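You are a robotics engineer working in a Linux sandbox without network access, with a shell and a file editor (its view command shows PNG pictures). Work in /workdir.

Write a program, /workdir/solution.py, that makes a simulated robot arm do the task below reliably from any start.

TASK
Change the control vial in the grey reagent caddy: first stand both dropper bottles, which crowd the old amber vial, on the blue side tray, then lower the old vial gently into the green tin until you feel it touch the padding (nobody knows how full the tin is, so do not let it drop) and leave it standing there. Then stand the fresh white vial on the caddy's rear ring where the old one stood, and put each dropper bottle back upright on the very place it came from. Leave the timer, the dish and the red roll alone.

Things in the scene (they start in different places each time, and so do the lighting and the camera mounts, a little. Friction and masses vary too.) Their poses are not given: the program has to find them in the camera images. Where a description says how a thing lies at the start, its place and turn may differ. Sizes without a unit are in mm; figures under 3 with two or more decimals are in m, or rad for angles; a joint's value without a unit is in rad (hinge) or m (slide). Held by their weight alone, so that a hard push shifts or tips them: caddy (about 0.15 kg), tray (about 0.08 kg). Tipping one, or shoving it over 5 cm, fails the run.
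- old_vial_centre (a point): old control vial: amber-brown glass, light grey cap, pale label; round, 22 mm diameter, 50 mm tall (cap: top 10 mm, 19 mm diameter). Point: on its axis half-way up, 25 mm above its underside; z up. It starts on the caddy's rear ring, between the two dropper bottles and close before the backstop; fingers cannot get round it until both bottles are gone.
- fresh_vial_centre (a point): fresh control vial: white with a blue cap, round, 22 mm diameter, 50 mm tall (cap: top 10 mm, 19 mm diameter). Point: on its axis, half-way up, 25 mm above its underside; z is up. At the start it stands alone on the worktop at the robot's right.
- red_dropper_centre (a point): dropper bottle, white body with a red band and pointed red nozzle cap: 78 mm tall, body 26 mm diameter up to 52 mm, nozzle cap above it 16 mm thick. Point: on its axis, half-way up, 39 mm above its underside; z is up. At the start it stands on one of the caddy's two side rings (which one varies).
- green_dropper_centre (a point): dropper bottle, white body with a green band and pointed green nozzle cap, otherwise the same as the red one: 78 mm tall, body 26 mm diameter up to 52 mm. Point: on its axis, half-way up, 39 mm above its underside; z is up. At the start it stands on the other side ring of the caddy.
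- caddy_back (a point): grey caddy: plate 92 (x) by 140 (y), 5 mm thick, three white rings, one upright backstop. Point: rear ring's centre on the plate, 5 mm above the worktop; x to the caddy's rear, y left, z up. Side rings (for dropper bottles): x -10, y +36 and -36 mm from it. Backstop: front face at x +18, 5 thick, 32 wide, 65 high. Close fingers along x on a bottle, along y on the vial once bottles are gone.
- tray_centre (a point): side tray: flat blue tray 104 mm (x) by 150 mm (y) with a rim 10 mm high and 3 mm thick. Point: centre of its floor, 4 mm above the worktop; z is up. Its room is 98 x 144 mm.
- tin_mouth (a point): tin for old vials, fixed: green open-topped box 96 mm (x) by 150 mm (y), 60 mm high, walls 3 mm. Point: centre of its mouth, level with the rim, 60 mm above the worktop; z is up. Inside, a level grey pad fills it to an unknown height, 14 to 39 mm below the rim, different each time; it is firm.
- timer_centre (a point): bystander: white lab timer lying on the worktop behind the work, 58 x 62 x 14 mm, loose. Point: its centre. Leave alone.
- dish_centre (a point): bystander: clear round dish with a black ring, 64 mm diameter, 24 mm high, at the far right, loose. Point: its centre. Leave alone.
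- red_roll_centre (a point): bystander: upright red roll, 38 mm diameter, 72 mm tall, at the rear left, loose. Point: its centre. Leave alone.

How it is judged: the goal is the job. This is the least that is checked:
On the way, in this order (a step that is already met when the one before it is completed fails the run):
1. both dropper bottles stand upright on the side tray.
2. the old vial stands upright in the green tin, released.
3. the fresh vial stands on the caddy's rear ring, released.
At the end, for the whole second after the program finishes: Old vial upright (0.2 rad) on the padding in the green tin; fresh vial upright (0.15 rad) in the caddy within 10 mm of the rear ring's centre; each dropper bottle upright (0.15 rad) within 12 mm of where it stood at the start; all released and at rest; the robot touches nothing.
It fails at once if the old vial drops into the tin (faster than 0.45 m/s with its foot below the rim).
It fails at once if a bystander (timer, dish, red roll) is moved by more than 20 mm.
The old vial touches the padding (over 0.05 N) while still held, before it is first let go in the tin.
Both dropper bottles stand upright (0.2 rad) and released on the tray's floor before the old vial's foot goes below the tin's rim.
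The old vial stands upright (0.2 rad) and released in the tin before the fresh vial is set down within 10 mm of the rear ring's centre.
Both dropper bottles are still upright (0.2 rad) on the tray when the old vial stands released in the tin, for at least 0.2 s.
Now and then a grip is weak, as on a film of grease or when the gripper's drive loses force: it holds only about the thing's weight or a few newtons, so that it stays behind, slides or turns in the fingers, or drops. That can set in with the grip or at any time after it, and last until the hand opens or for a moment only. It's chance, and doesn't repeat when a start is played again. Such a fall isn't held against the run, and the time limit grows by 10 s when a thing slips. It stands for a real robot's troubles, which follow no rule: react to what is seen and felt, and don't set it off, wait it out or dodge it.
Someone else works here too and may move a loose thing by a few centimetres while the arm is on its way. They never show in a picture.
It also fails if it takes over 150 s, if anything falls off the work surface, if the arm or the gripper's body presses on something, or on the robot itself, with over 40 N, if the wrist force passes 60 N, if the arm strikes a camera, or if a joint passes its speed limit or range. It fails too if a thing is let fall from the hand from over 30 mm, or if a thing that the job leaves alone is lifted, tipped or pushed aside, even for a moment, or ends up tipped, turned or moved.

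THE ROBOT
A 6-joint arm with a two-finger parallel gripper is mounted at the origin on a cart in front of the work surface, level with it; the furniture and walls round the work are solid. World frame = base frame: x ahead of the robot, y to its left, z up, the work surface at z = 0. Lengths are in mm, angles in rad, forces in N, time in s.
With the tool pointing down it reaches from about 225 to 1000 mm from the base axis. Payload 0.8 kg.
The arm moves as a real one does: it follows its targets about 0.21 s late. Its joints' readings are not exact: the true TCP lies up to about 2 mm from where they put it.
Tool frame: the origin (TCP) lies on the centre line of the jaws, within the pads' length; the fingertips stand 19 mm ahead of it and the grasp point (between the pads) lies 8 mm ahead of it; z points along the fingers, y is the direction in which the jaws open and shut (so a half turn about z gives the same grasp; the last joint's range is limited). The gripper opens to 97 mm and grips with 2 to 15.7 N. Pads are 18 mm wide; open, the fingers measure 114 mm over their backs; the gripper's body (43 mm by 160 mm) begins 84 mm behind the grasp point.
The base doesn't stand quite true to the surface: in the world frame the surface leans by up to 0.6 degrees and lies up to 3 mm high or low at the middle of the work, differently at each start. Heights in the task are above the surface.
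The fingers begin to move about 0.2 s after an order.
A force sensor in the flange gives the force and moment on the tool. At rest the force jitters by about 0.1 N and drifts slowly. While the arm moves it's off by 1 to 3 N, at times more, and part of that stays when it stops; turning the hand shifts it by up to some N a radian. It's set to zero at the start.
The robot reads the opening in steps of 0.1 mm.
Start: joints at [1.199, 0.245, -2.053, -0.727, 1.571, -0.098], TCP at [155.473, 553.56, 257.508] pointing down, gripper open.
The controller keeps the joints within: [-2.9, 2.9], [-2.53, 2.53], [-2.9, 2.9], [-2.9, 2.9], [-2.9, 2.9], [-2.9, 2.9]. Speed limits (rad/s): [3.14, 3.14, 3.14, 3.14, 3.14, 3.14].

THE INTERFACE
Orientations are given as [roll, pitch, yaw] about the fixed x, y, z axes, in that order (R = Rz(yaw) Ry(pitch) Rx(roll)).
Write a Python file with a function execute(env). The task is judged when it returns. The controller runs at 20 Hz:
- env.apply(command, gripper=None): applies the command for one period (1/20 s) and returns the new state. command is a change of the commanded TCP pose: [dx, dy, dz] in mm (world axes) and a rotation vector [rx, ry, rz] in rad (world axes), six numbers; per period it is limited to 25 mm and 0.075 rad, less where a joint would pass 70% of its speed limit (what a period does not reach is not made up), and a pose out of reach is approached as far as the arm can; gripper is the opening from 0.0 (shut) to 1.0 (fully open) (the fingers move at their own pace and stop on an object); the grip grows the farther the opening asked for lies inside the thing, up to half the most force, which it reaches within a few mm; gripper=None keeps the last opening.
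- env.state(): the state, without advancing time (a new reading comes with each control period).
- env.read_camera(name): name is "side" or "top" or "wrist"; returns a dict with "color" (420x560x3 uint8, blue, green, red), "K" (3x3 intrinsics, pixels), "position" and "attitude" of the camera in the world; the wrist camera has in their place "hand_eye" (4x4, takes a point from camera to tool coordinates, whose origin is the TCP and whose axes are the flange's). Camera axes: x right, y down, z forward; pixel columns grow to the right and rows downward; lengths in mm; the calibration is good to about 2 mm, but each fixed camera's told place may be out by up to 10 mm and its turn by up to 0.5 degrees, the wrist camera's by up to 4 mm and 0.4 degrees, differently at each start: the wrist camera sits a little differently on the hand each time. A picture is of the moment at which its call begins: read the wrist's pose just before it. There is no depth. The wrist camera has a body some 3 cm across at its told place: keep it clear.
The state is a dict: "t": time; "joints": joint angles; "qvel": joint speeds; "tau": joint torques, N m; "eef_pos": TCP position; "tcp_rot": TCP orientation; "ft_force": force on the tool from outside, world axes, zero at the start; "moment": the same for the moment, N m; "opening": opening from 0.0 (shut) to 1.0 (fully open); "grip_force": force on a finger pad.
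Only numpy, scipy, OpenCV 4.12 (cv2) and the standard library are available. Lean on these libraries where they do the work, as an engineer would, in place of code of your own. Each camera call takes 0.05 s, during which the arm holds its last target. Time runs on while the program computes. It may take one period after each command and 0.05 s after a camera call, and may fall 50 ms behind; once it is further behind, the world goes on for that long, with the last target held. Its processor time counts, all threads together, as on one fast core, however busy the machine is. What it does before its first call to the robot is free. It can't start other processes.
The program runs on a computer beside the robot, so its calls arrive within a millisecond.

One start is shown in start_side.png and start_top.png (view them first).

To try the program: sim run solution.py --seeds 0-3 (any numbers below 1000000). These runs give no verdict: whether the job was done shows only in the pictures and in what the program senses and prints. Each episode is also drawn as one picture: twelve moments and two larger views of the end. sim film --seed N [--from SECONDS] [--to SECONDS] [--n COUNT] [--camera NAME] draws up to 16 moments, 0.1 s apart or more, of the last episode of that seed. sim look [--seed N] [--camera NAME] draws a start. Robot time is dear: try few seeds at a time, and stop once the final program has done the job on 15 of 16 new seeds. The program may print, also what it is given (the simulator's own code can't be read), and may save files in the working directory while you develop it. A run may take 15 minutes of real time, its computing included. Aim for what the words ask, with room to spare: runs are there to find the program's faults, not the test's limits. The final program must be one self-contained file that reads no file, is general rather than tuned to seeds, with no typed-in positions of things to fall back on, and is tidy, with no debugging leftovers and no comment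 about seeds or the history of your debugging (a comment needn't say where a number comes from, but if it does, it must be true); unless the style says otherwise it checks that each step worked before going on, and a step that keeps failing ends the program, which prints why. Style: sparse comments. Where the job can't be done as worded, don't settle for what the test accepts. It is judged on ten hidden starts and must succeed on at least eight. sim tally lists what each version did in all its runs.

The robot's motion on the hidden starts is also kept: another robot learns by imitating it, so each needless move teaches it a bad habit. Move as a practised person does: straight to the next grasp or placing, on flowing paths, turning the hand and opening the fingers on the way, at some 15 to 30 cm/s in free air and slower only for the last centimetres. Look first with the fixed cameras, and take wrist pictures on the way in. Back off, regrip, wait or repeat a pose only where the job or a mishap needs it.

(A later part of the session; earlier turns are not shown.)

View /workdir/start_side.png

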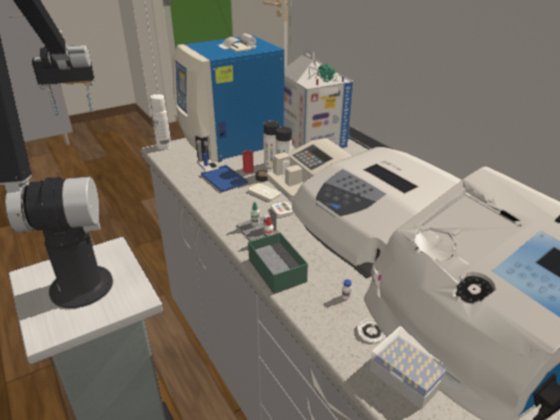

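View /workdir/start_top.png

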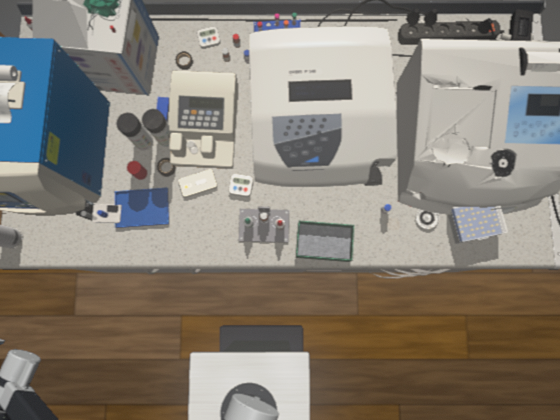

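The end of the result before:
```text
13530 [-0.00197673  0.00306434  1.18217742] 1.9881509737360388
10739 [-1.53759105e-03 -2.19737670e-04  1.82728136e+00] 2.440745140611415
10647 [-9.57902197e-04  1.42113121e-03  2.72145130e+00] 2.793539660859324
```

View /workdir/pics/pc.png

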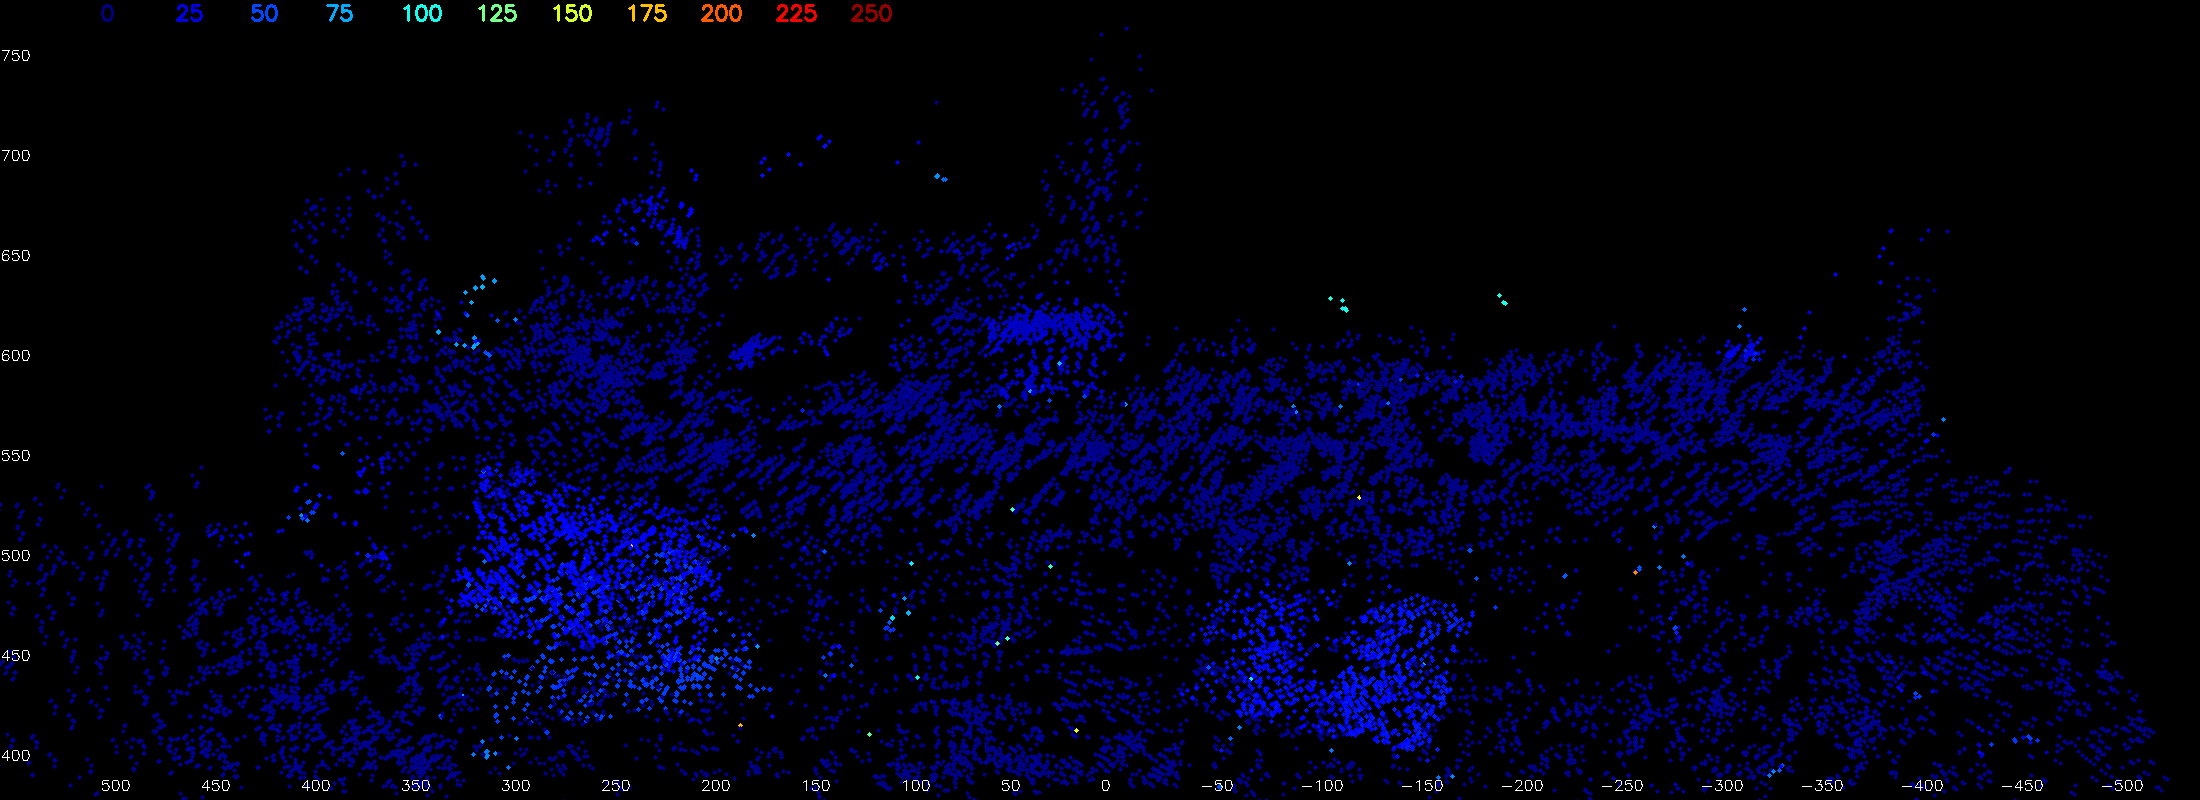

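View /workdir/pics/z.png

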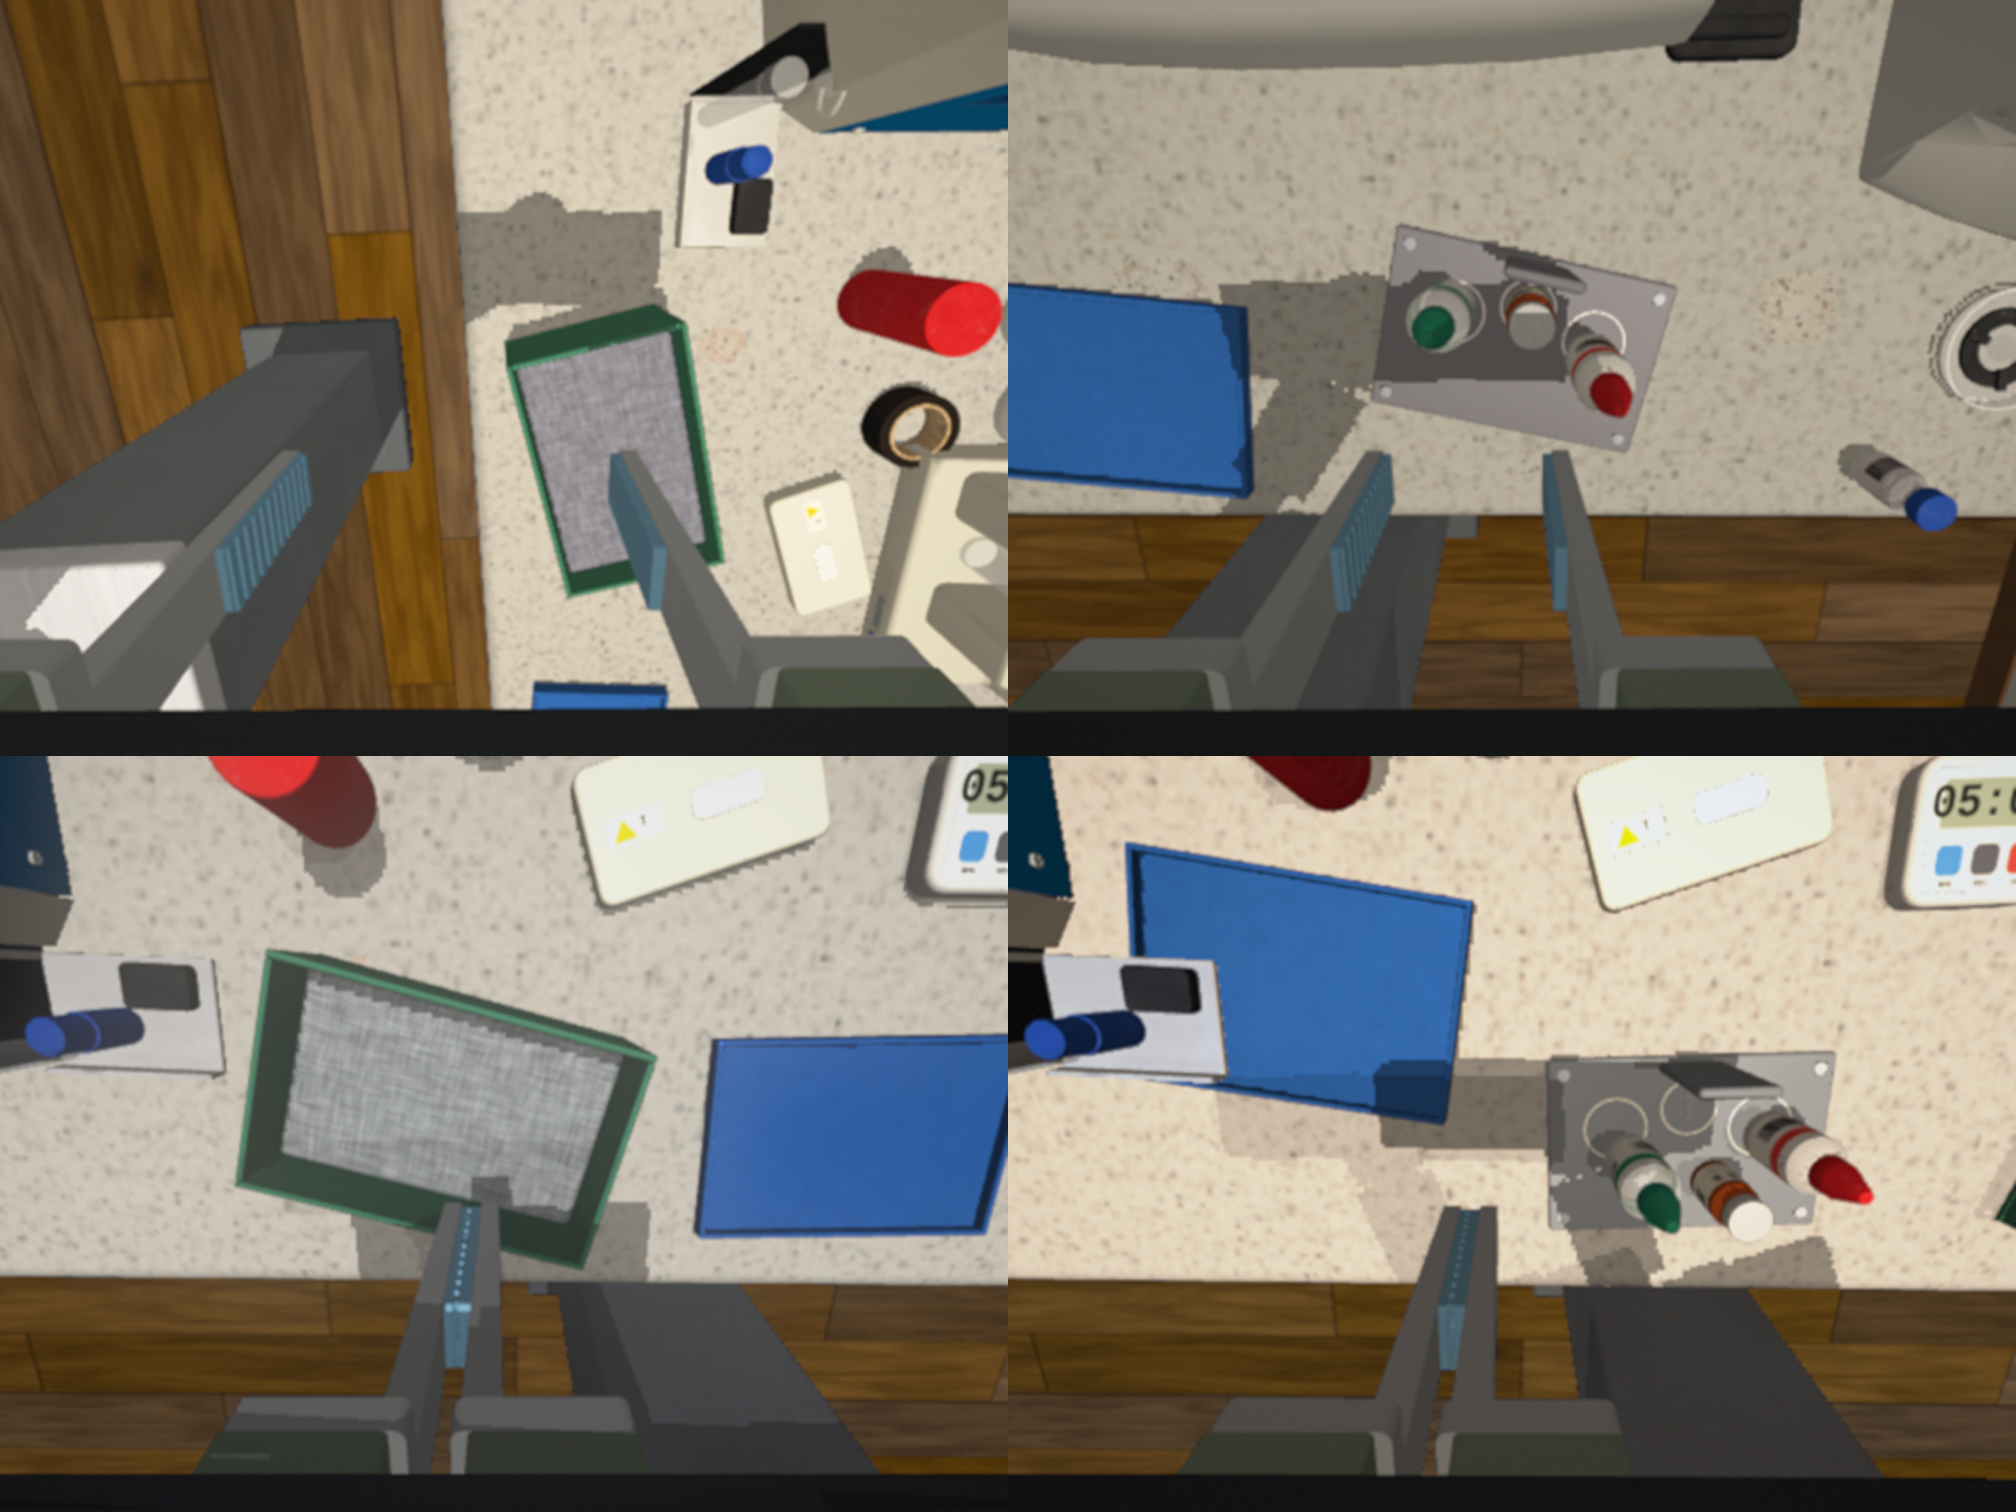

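```bash
cd /workdir; cat > ba.py <<'E'
import pickle,glob,cv2,numpy as np
from scipy.spatial.transform import Rotation as Ro
from scipy.optimize import least_squares
np.set_printoptions(precision=3,suppress=True,linewidth=200)
fs=sorted(glob.glob('d/s*.pkl'))
D=[pickle.load(open(f,'rb')) for f in fs]
def TT(s):
    T=np.eye(4);T[:3,:3]=Ro.from_euler('xyz',s['tcp_rot']).as_matrix();T[:3,3]=s['eef_pos'];return T
sift=cv2.SIFT_create(contrastThreshold=.01);bf=cv2.BFMatcher()
for d in D:
    I=d['I'];K=I[0][1]['K'];H=I[0][1]['hand_eye']
    F=[sift.detectAndCompute(cv2.resize(c['color'],None,fx=2,fy=2),None) for s,c in I]
    def hit(i,a,x):
        dT=np.eye(4);dT[:3,:3]=Ro.from_rotvec(x[3:6]/1000).as_matrix()
        Hh=H@dT;Hh[:3,3]+=x[:3]
        T=TT(I[i][0])@Hh
        n=(a-K[:2,2])/(K[0,0]*(1+x[9]/100)); n=n*(1+x[10]/100*(n**2).sum(1))[:,None]
        r=np.c_[n,np.ones(len(n))]@T[:3,:3].T; o=T[:3,3]
        nn=np.array([-x[6]/1000,-x[7]/1000,1]); t=(x[8]-nn@(o-[480,0,0]))/(r@nn)
        return o+r*t[:,None]
    M=[]
    for i in range(3,len(F)):
      for j in range(i+1,len(F)):
        if np.linalg.norm(I[i][0]['eef_pos']-I[j][0]['eef_pos'])>200: continue
        m=[a for a,b in bf.knnMatch(F[i][1],F[j][1],k=2) if a.distance<.7*b.distance]
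        if len(m)<10: continue
        a=np.array([F[i][0][x.queryIdx].pt for x in m])/2-.375;b=np.array([F[j][0][x.trainIdx].pt for x in m])/2-.375
        A,B=hit(i,a,np.zeros(11)),hit(j,b,np.zeros(11))
        k=np.flatnonzero((np.linalg.norm(A-B,axis=1)<8)&(np.linalg.norm(a-b,axis=1)>8)&(A[:,0]>390))[:150]
        if len(k)>5:M.append((i,j,a[k],b[k]))
    def res(x,fix): return np.concatenate([(hit(i,a,x)-hit(j,b,x))[:,:2].ravel() for i,j,a,b in M]+[x[:3]*.3,x[9:]*fix])
    for fix in (0,100):
        r=least_squares(res,np.zeros(11),loss='soft_l1',f_scale=.3,args=(fix,))
        print(r.x,np.median(abs(r.fun)),np.median(abs(res(np.zeros(11),0))))
    hsv=cv2.cvtColor(I[0][1]['color'],cv2.COLOR_BGR2HSV)
    m=cv2.inRange(hsv,(90,60,40),(108,180,255)); m[:240]=0
    n,l,st,ce=cv2.connectedComponentsWithStats(m); print([(st[k],ce[k]) for k in range(1,n) if st[k,4]>300])
for f in sorted(glob.glob('d/c*.pkl')):
    hsv=cv2.cvtColor(pickle.load(open(f,'rb'))['wrist']['color'],cv2.COLOR_BGR2HSV)
    m=cv2.inRange(hsv,(90,60,40),(108,180,255)); m[:240]=0;m[:,420:]=0
    n,l,st,ce=cv2.connectedComponentsWithStats(m); print([(st[k],ce[k]) for k in range(1,n) if st[k,4]>300])
cv2.imwrite('pics/z.png',np.vstack([cv2.resize(pickle.load(open(f,'rb'))['wrist']['color'][235:420,90:460],None,fx=4,fy=4,interpolation=cv2.INTER_CUBIC) for f in sorted(glob.glob('d/c*.pkl'))[:2]]))
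E
python3 ba.py
```

View /workdir/pics/z.png

```text
[ 3.674  1.898 -2.716 -0.055  4.807 -3.28  -5.171  3.568  4.287  0.075  0.018] 0.0946265767827299 0.7593756632656437
[ 3.56   1.902 -2.936  0.183  4.773 -3.258 -5.079  3.572  4.657  0.001  0.002] 0.09448245232215413 0.7593756632656437
[(array([ 120,  253,   53,   86, 2043], dtype=int32), array([145.299, 296.121])), (array([ 339,  252,   31,   86, 1297], dtype=int32), array([354.099, 295.747]))]
[ 3.92  -1.08  -9.211 -7.524  0.94  -5.917 -8.301 -3.294  9.454  1.034  0.194] 0.28501592919292307 0.9351123174525924
[ 3.153 -1.035 -9.377 -6.025  0.619 -5.91  -7.249 -3.253 10.672  0.52   0.125] 0.2882940924415891 0.9351123174525924
[(array([ 125,  251,   53,   89, 2106], dtype=int32), array([150.231, 295.585])), (array([ 347,  251,   36,   89, 1498], dtype=int32), array([365.11 , 295.804]))]
[ 3.68   1.787 -6.202 -1.076 -0.193 -9.529 -3.747 -0.601  6.947  0.649 -0.012] 0.2652273264112637 1.5399963857694274
[ 2.879  1.787 -6.786  0.449 -0.347 -9.538 -2.64  -0.521  8.703  0.13  -0.002] 0.26639046164012825 1.5399963857694274
[(array([ 512,  240,   48,   77, 2852], dtype=int32), array([537.499, 280.694])), (array([ 118,  252,   55,   88, 2123], dtype=int32), array([144.546, 296.234])), (array([ 342,  253,   33,   88, 1395], dtype=int32), array([358.252, 297.499]))]
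[(array([ 125,  255,   52,   90, 2128], dtype=int32), array([150.023, 299.905])), (array([ 345,  254,   37,   89, 1565], dtype=int32), array([363.745, 298.846]))]
[(array([ 121,  251,   54,   89, 2158], dtype=int32), array([146.6  , 295.467])), (array([ 344,  251,   36,   88, 1507], dtype=int32), array([362.248, 295.439]))]
[(array([ 125,  254,   53,   88, 2066], dtype=int32), array([150.362, 297.943])), (array([ 345,  255,   34,   88, 1454], dtype=int32), array([361.538, 299.659]))]
[(array([ 116,  253,   55,   89, 2142], dtype=int32), array([142.085, 297.911])), (array([ 339,  254,   33,   87, 1328], dtype=int32), array([355.363, 298.126]))]
[(array([ 126,  244,   52,   85, 2019], dtype=int32), array([150.872, 286.285])), (array([ 345,  245,   35,   84, 1435], dtype=int32), array([362.548, 287.314]))]
[(array([ 121,  252,   55,   92, 2269], dtype=int32), array([147.595, 298.349])), (array([ 347,  252,   37,   91, 1615], dtype=int32), array([365.422, 297.885]))]
[(array([ 126,  247,   52,   85, 2015], dtype=int32), array([150.655, 289.447])), (array([ 343,  246,   34,   84, 1368], dtype=int32), array([359.588, 288.831]))]
[(array([ 343,  251,   33,   88, 1431], dtype=int32), array([359.272, 295.449])), (array([ 118,  252,   55,   88, 2172], dtype=int32), array([144.738, 295.53 ]))]
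```

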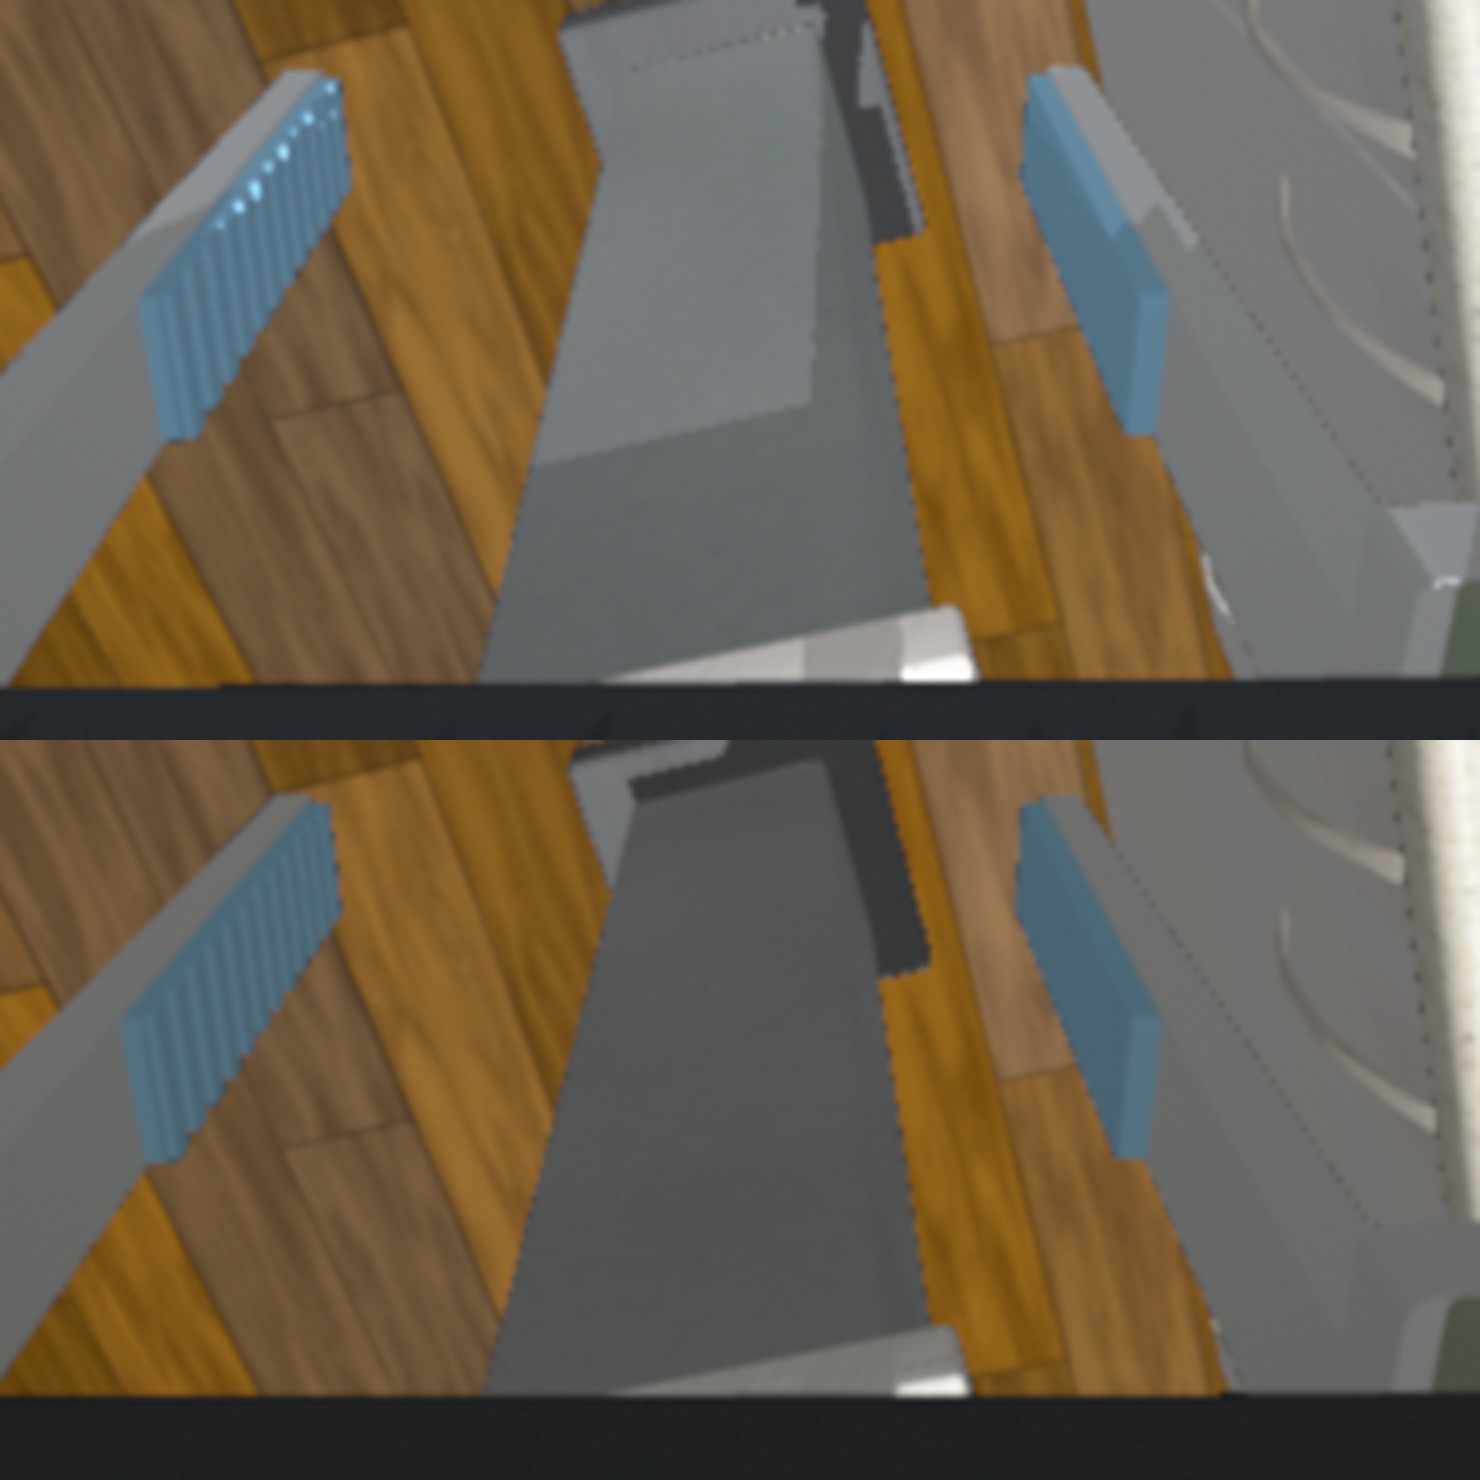

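```bash
cd /workdir; cat > pad.py <<'E'
import pickle,glob,cv2,numpy as np,itertools
from scipy.spatial.transform import Rotation as Ro
from scipy.optimize import least_squares
np.set_printoptions(precision=2,suppress=True,linewidth=200)
C=[pickle.load(open(f,'rb'))['I'][0][1] for f in sorted(glob.glob('d/s*.pkl'))]+[pickle.load(open(f,'rb'))['wrist'] for f in sorted(glob.glob('d/c*.pkl'))]
a=np.linspace(0,2*np.pi,48,endpoint=False);U=np.c_[np.cos(a),np.sin(a)].T
S=[];vis=[]
for c in C:
    im=cv2.resize(c['color'],None,fx=3,fy=3).astype('f4'); b=(im[...,0]-im[...,2])/(im.sum(2)+20)
    m=(b>.075).astype('u1');m[:700]=0;m[1100:]=0;m[:,1260:]=0
    m=cv2.morphologyEx(m,cv2.MORPH_OPEN,np.ones((3,3),'u1'))
    cs=sorted(sorted(cv2.findContours(m,0,1)[0],key=cv2.contourArea)[-2:],key=lambda c:c[0,0,0])
    S.append([(((k[:,0]+.5)/3-.5)@U).max(0) for k in cs]); vis.append(m[700:1100,300:1250]*255)
print(np.median(b[850:900,1050:1070]))
def res(x):
    g=x[:5];out=[]
    for i,c in enumerate(C):
        H=c['hand_eye'];t=x[5+3*i:8+3*i]
        for s,h in zip((-1,1),S[i]):
            P=np.array(list(itertools.product((-g[0]+g[4],g[0]+g[4]),(s*48.5,s*(48.5+g[1])),(g[2],g[3]))))
            u=(P-H[:3,3]-t)@H[:3,:3]@c['K'].T; out.append(((u[:,:2]/u[:,2:])@U).max(0)-h)
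    return np.r_[np.concatenate(out),x[5:]*.02,g[4]*100]
r=least_squares(res,np.r_[9,3,19,-20,0,np.zeros(3*len(C))],loss='soft_l1',f_scale=.5)
print(r.x[:5]);print(r.x[5:].reshape(-1,3),r.x[5:].reshape(-1,3).mean(0),np.median(abs(r.fun)));print(r.fun[:96])
D=[pickle.load(open(f,'rb')) for f in sorted(glob.glob('d/s*.pkl'))]
def ortho(s,c,x,cx,cy,z,sc=5):
    T=np.eye(4);T[:3,:3]=Ro.from_euler('xyz',s['tcp_rot']).as_matrix();T[:3,3]=s['eef_pos']
    dT=np.eye(4);dT[:3,:3]=Ro.from_rotvec(np.array(x[3:6])/1000).as_matrix();H=c['hand_eye']@dT;H[:3,3]+=x[:3];T=T@H
    X,Y=np.meshgrid(cx+np.arange(80,-80,-1/sc),cy+np.arange(100,-100,-1/sc),indexing='ij')
    Z=x[8]+x[6]/1000*(X-480)+x[7]/1000*Y+z
    u=(np.stack([X,Y,Z],-1)-T[:3,3])@T[:3,:3]@c['K'].T;u=(u[...,:2]/u[...,2:]).astype('f4')
    return cv2.remap(c['color'],u[...,0],u[...,1],cv2.INTER_CUBIC)
x0=[3.56,1.902,-2.936,0.183,4.773,-3.258,-5.079,3.572,4.657];x2=[2.879,1.787,-6.786,0.449,-0.347,-9.538,-2.64,-0.521,8.703]
cv2.imwrite('pics/z.png',np.vstack([np.hstack([ortho(*D[0]['I'][i],x0,485,-250,5) for i in (16,17)]),np.hstack([ortho(*D[2]['I'][i],x2,460,130,5) for i in (20,22)])]))
E
python3 pad.py
```

View /workdir/pics/z.png

```text
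0.1336207
[  8.17   2.7   14.89 -34.15  -0.  ]
[[ 3.49  2.67 -2.27]
 [ 1.08 -1.51  0.94]
 [ 2.16  1.52  0.44]
 [ 3.07 -1.14  1.11]
 [ 0.86  0.    1.35]
 [ 3.81 -0.43 -0.56]
 [ 2.88  2.79  0.27]
 [-1.73 -0.87 -1.92]
 [ 0.97 -1.11  3.1 ]
 [ 0.31  0.01 -3.15]
 [ 1.27  1.16  0.66]] [ 1.65  0.28 -0.  ] 0.24894334481557934
[ 0.32  0.25  0.17  0.1  -0.07 -1.23 -1.09 -0.93 -0.76 -0.57 -0.44 -0.37 -0.63 -0.6  -0.55 -0.49 -0.42 -0.35 -0.27 -0.24 -0.22 -0.24 -0.3  -0.17  0.37  0.51  0.62  0.56  0.5   0.42  0.11  0.1   0.08
  0.06  0.04  0.02  0.01  0.43  0.57  0.67  0.71  0.69  0.66  0.61  0.56  0.49  0.42  0.09 -0.13 -0.31 -0.16 -0.01  0.14  0.29  0.43  0.57  0.69  0.75  0.76  0.75  0.73  0.79  0.83  0.86  0.83  0.74
  0.63  0.51  0.38  0.24  0.22  0.21  0.19 -0.35 -0.29 -0.22 -0.19 -0.22 -0.24 -0.32 -0.39 -0.45 -0.51 -0.56 -0.6  -0.49 -0.36 -0.24 -0.11  0.03  0.16  0.23  0.26 -0.22 -0.09 -0.11]
```

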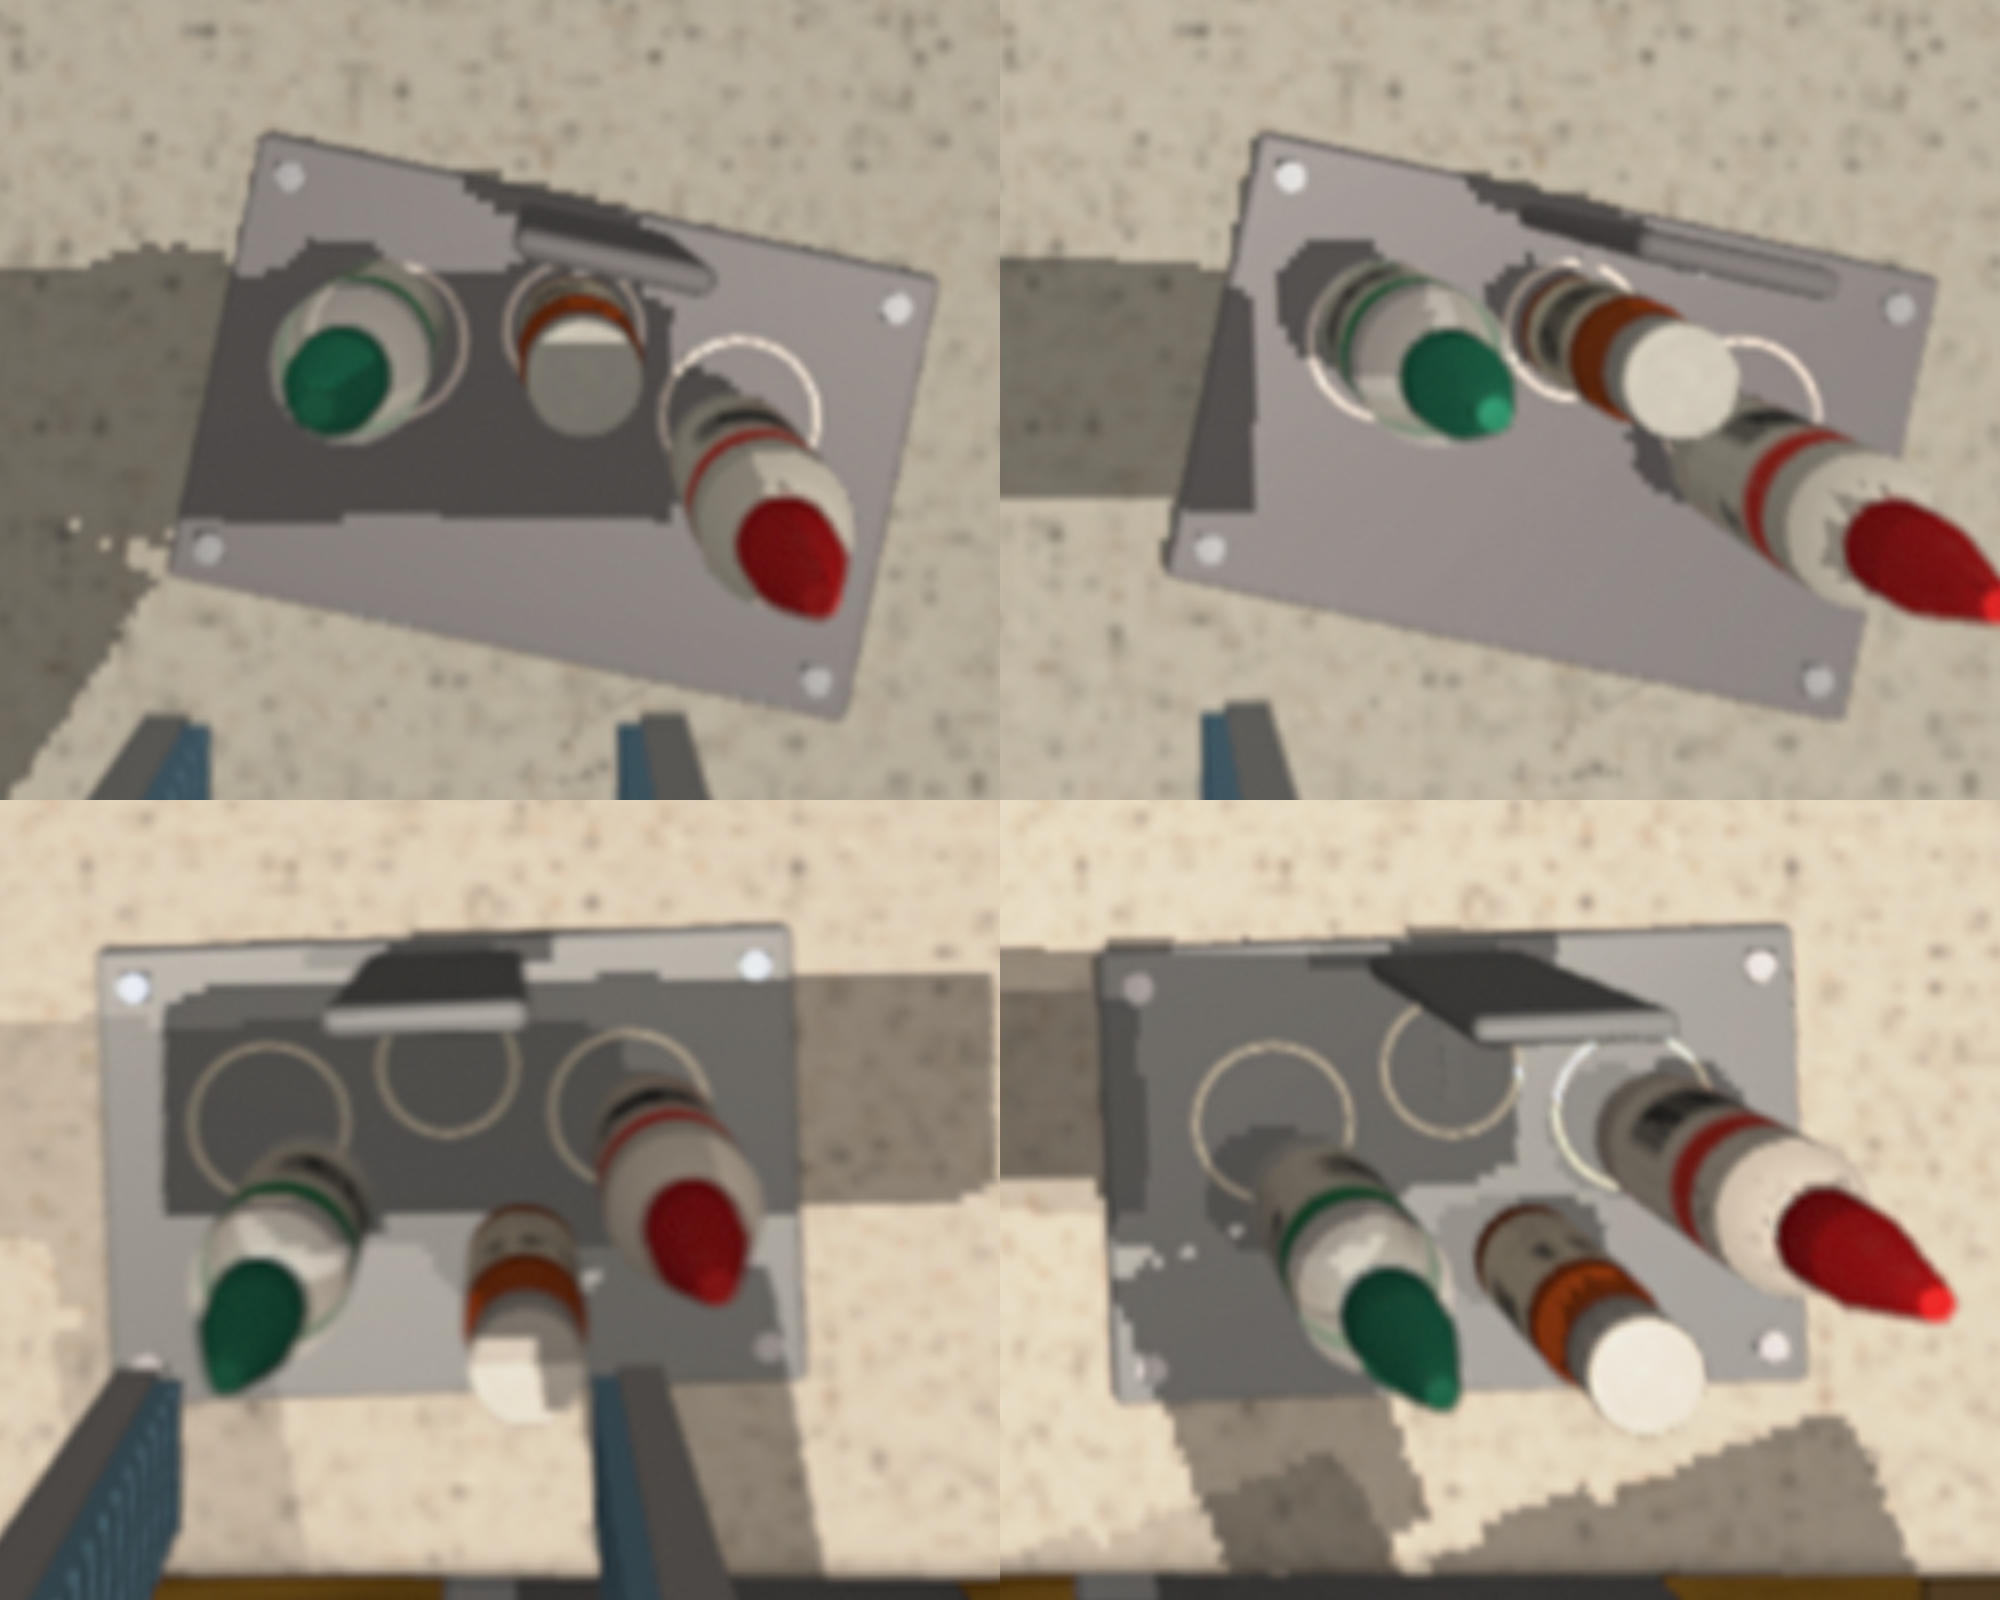

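```bash
cd /workdir; cat > v.py <<'E'
import pickle,glob,cv2,numpy as np
from scipy.spatial.transform import Rotation as Ro
D=[pickle.load(open(f,'rb')) for f in sorted(glob.glob('d/s*.pkl'))]
d=D[0]
def P(s,c):
    if s is None:
        T=np.eye(4);T[:3,:3]=Ro.from_euler('xyz',c['attitude']).as_matrix();T[:3,3]=c['position'];return c['K']@np.linalg.inv(T)[:3]
    T=np.eye(4);T[:3,:3]=Ro.from_euler('xyz',s['tcp_rot']).as_matrix();T[:3,3]=s['eef_pos']
    return c['K']@np.linalg.inv(T@c['hand_eye'])[:3]
def draw(s,c,sc):
    im=cv2.resize(c['color'],None,fx=sc,fy=sc,interpolation=cv2.INTER_CUBIC);M=P(s,c)
    def ln(a,b,col):
        u=np.array([M@np.r_[p,1] for p in (a,b)])
        if u[:,2].min()>1: u=(u[:,:2]/u[:,2:]*sc).astype(int);cv2.line(im,tuple(map(int,u[0])),tuple(map(int,u[1])),col,1)
    for z,col in ((0,(0,0,255)),(100,(0,200,0)),(150,(255,0,0))):
        p=[(560,600,z),(560,430,z),(620,430,z),(620,-400,z),(550,-400,z),(550,-600,z)]
        for a,b in zip(p,p[1:]): ln(a,b,col)
    return im
cv2.imwrite('pics/z.png',np.vstack([np.hstack([draw(None,d['side'],1.8),draw(None,d['top'],1.8)]),np.hstack([draw(*d['I'][i],1.8) for i in (12,14)])]))
E
python3 v.py
```

View /workdir/pics/z.png

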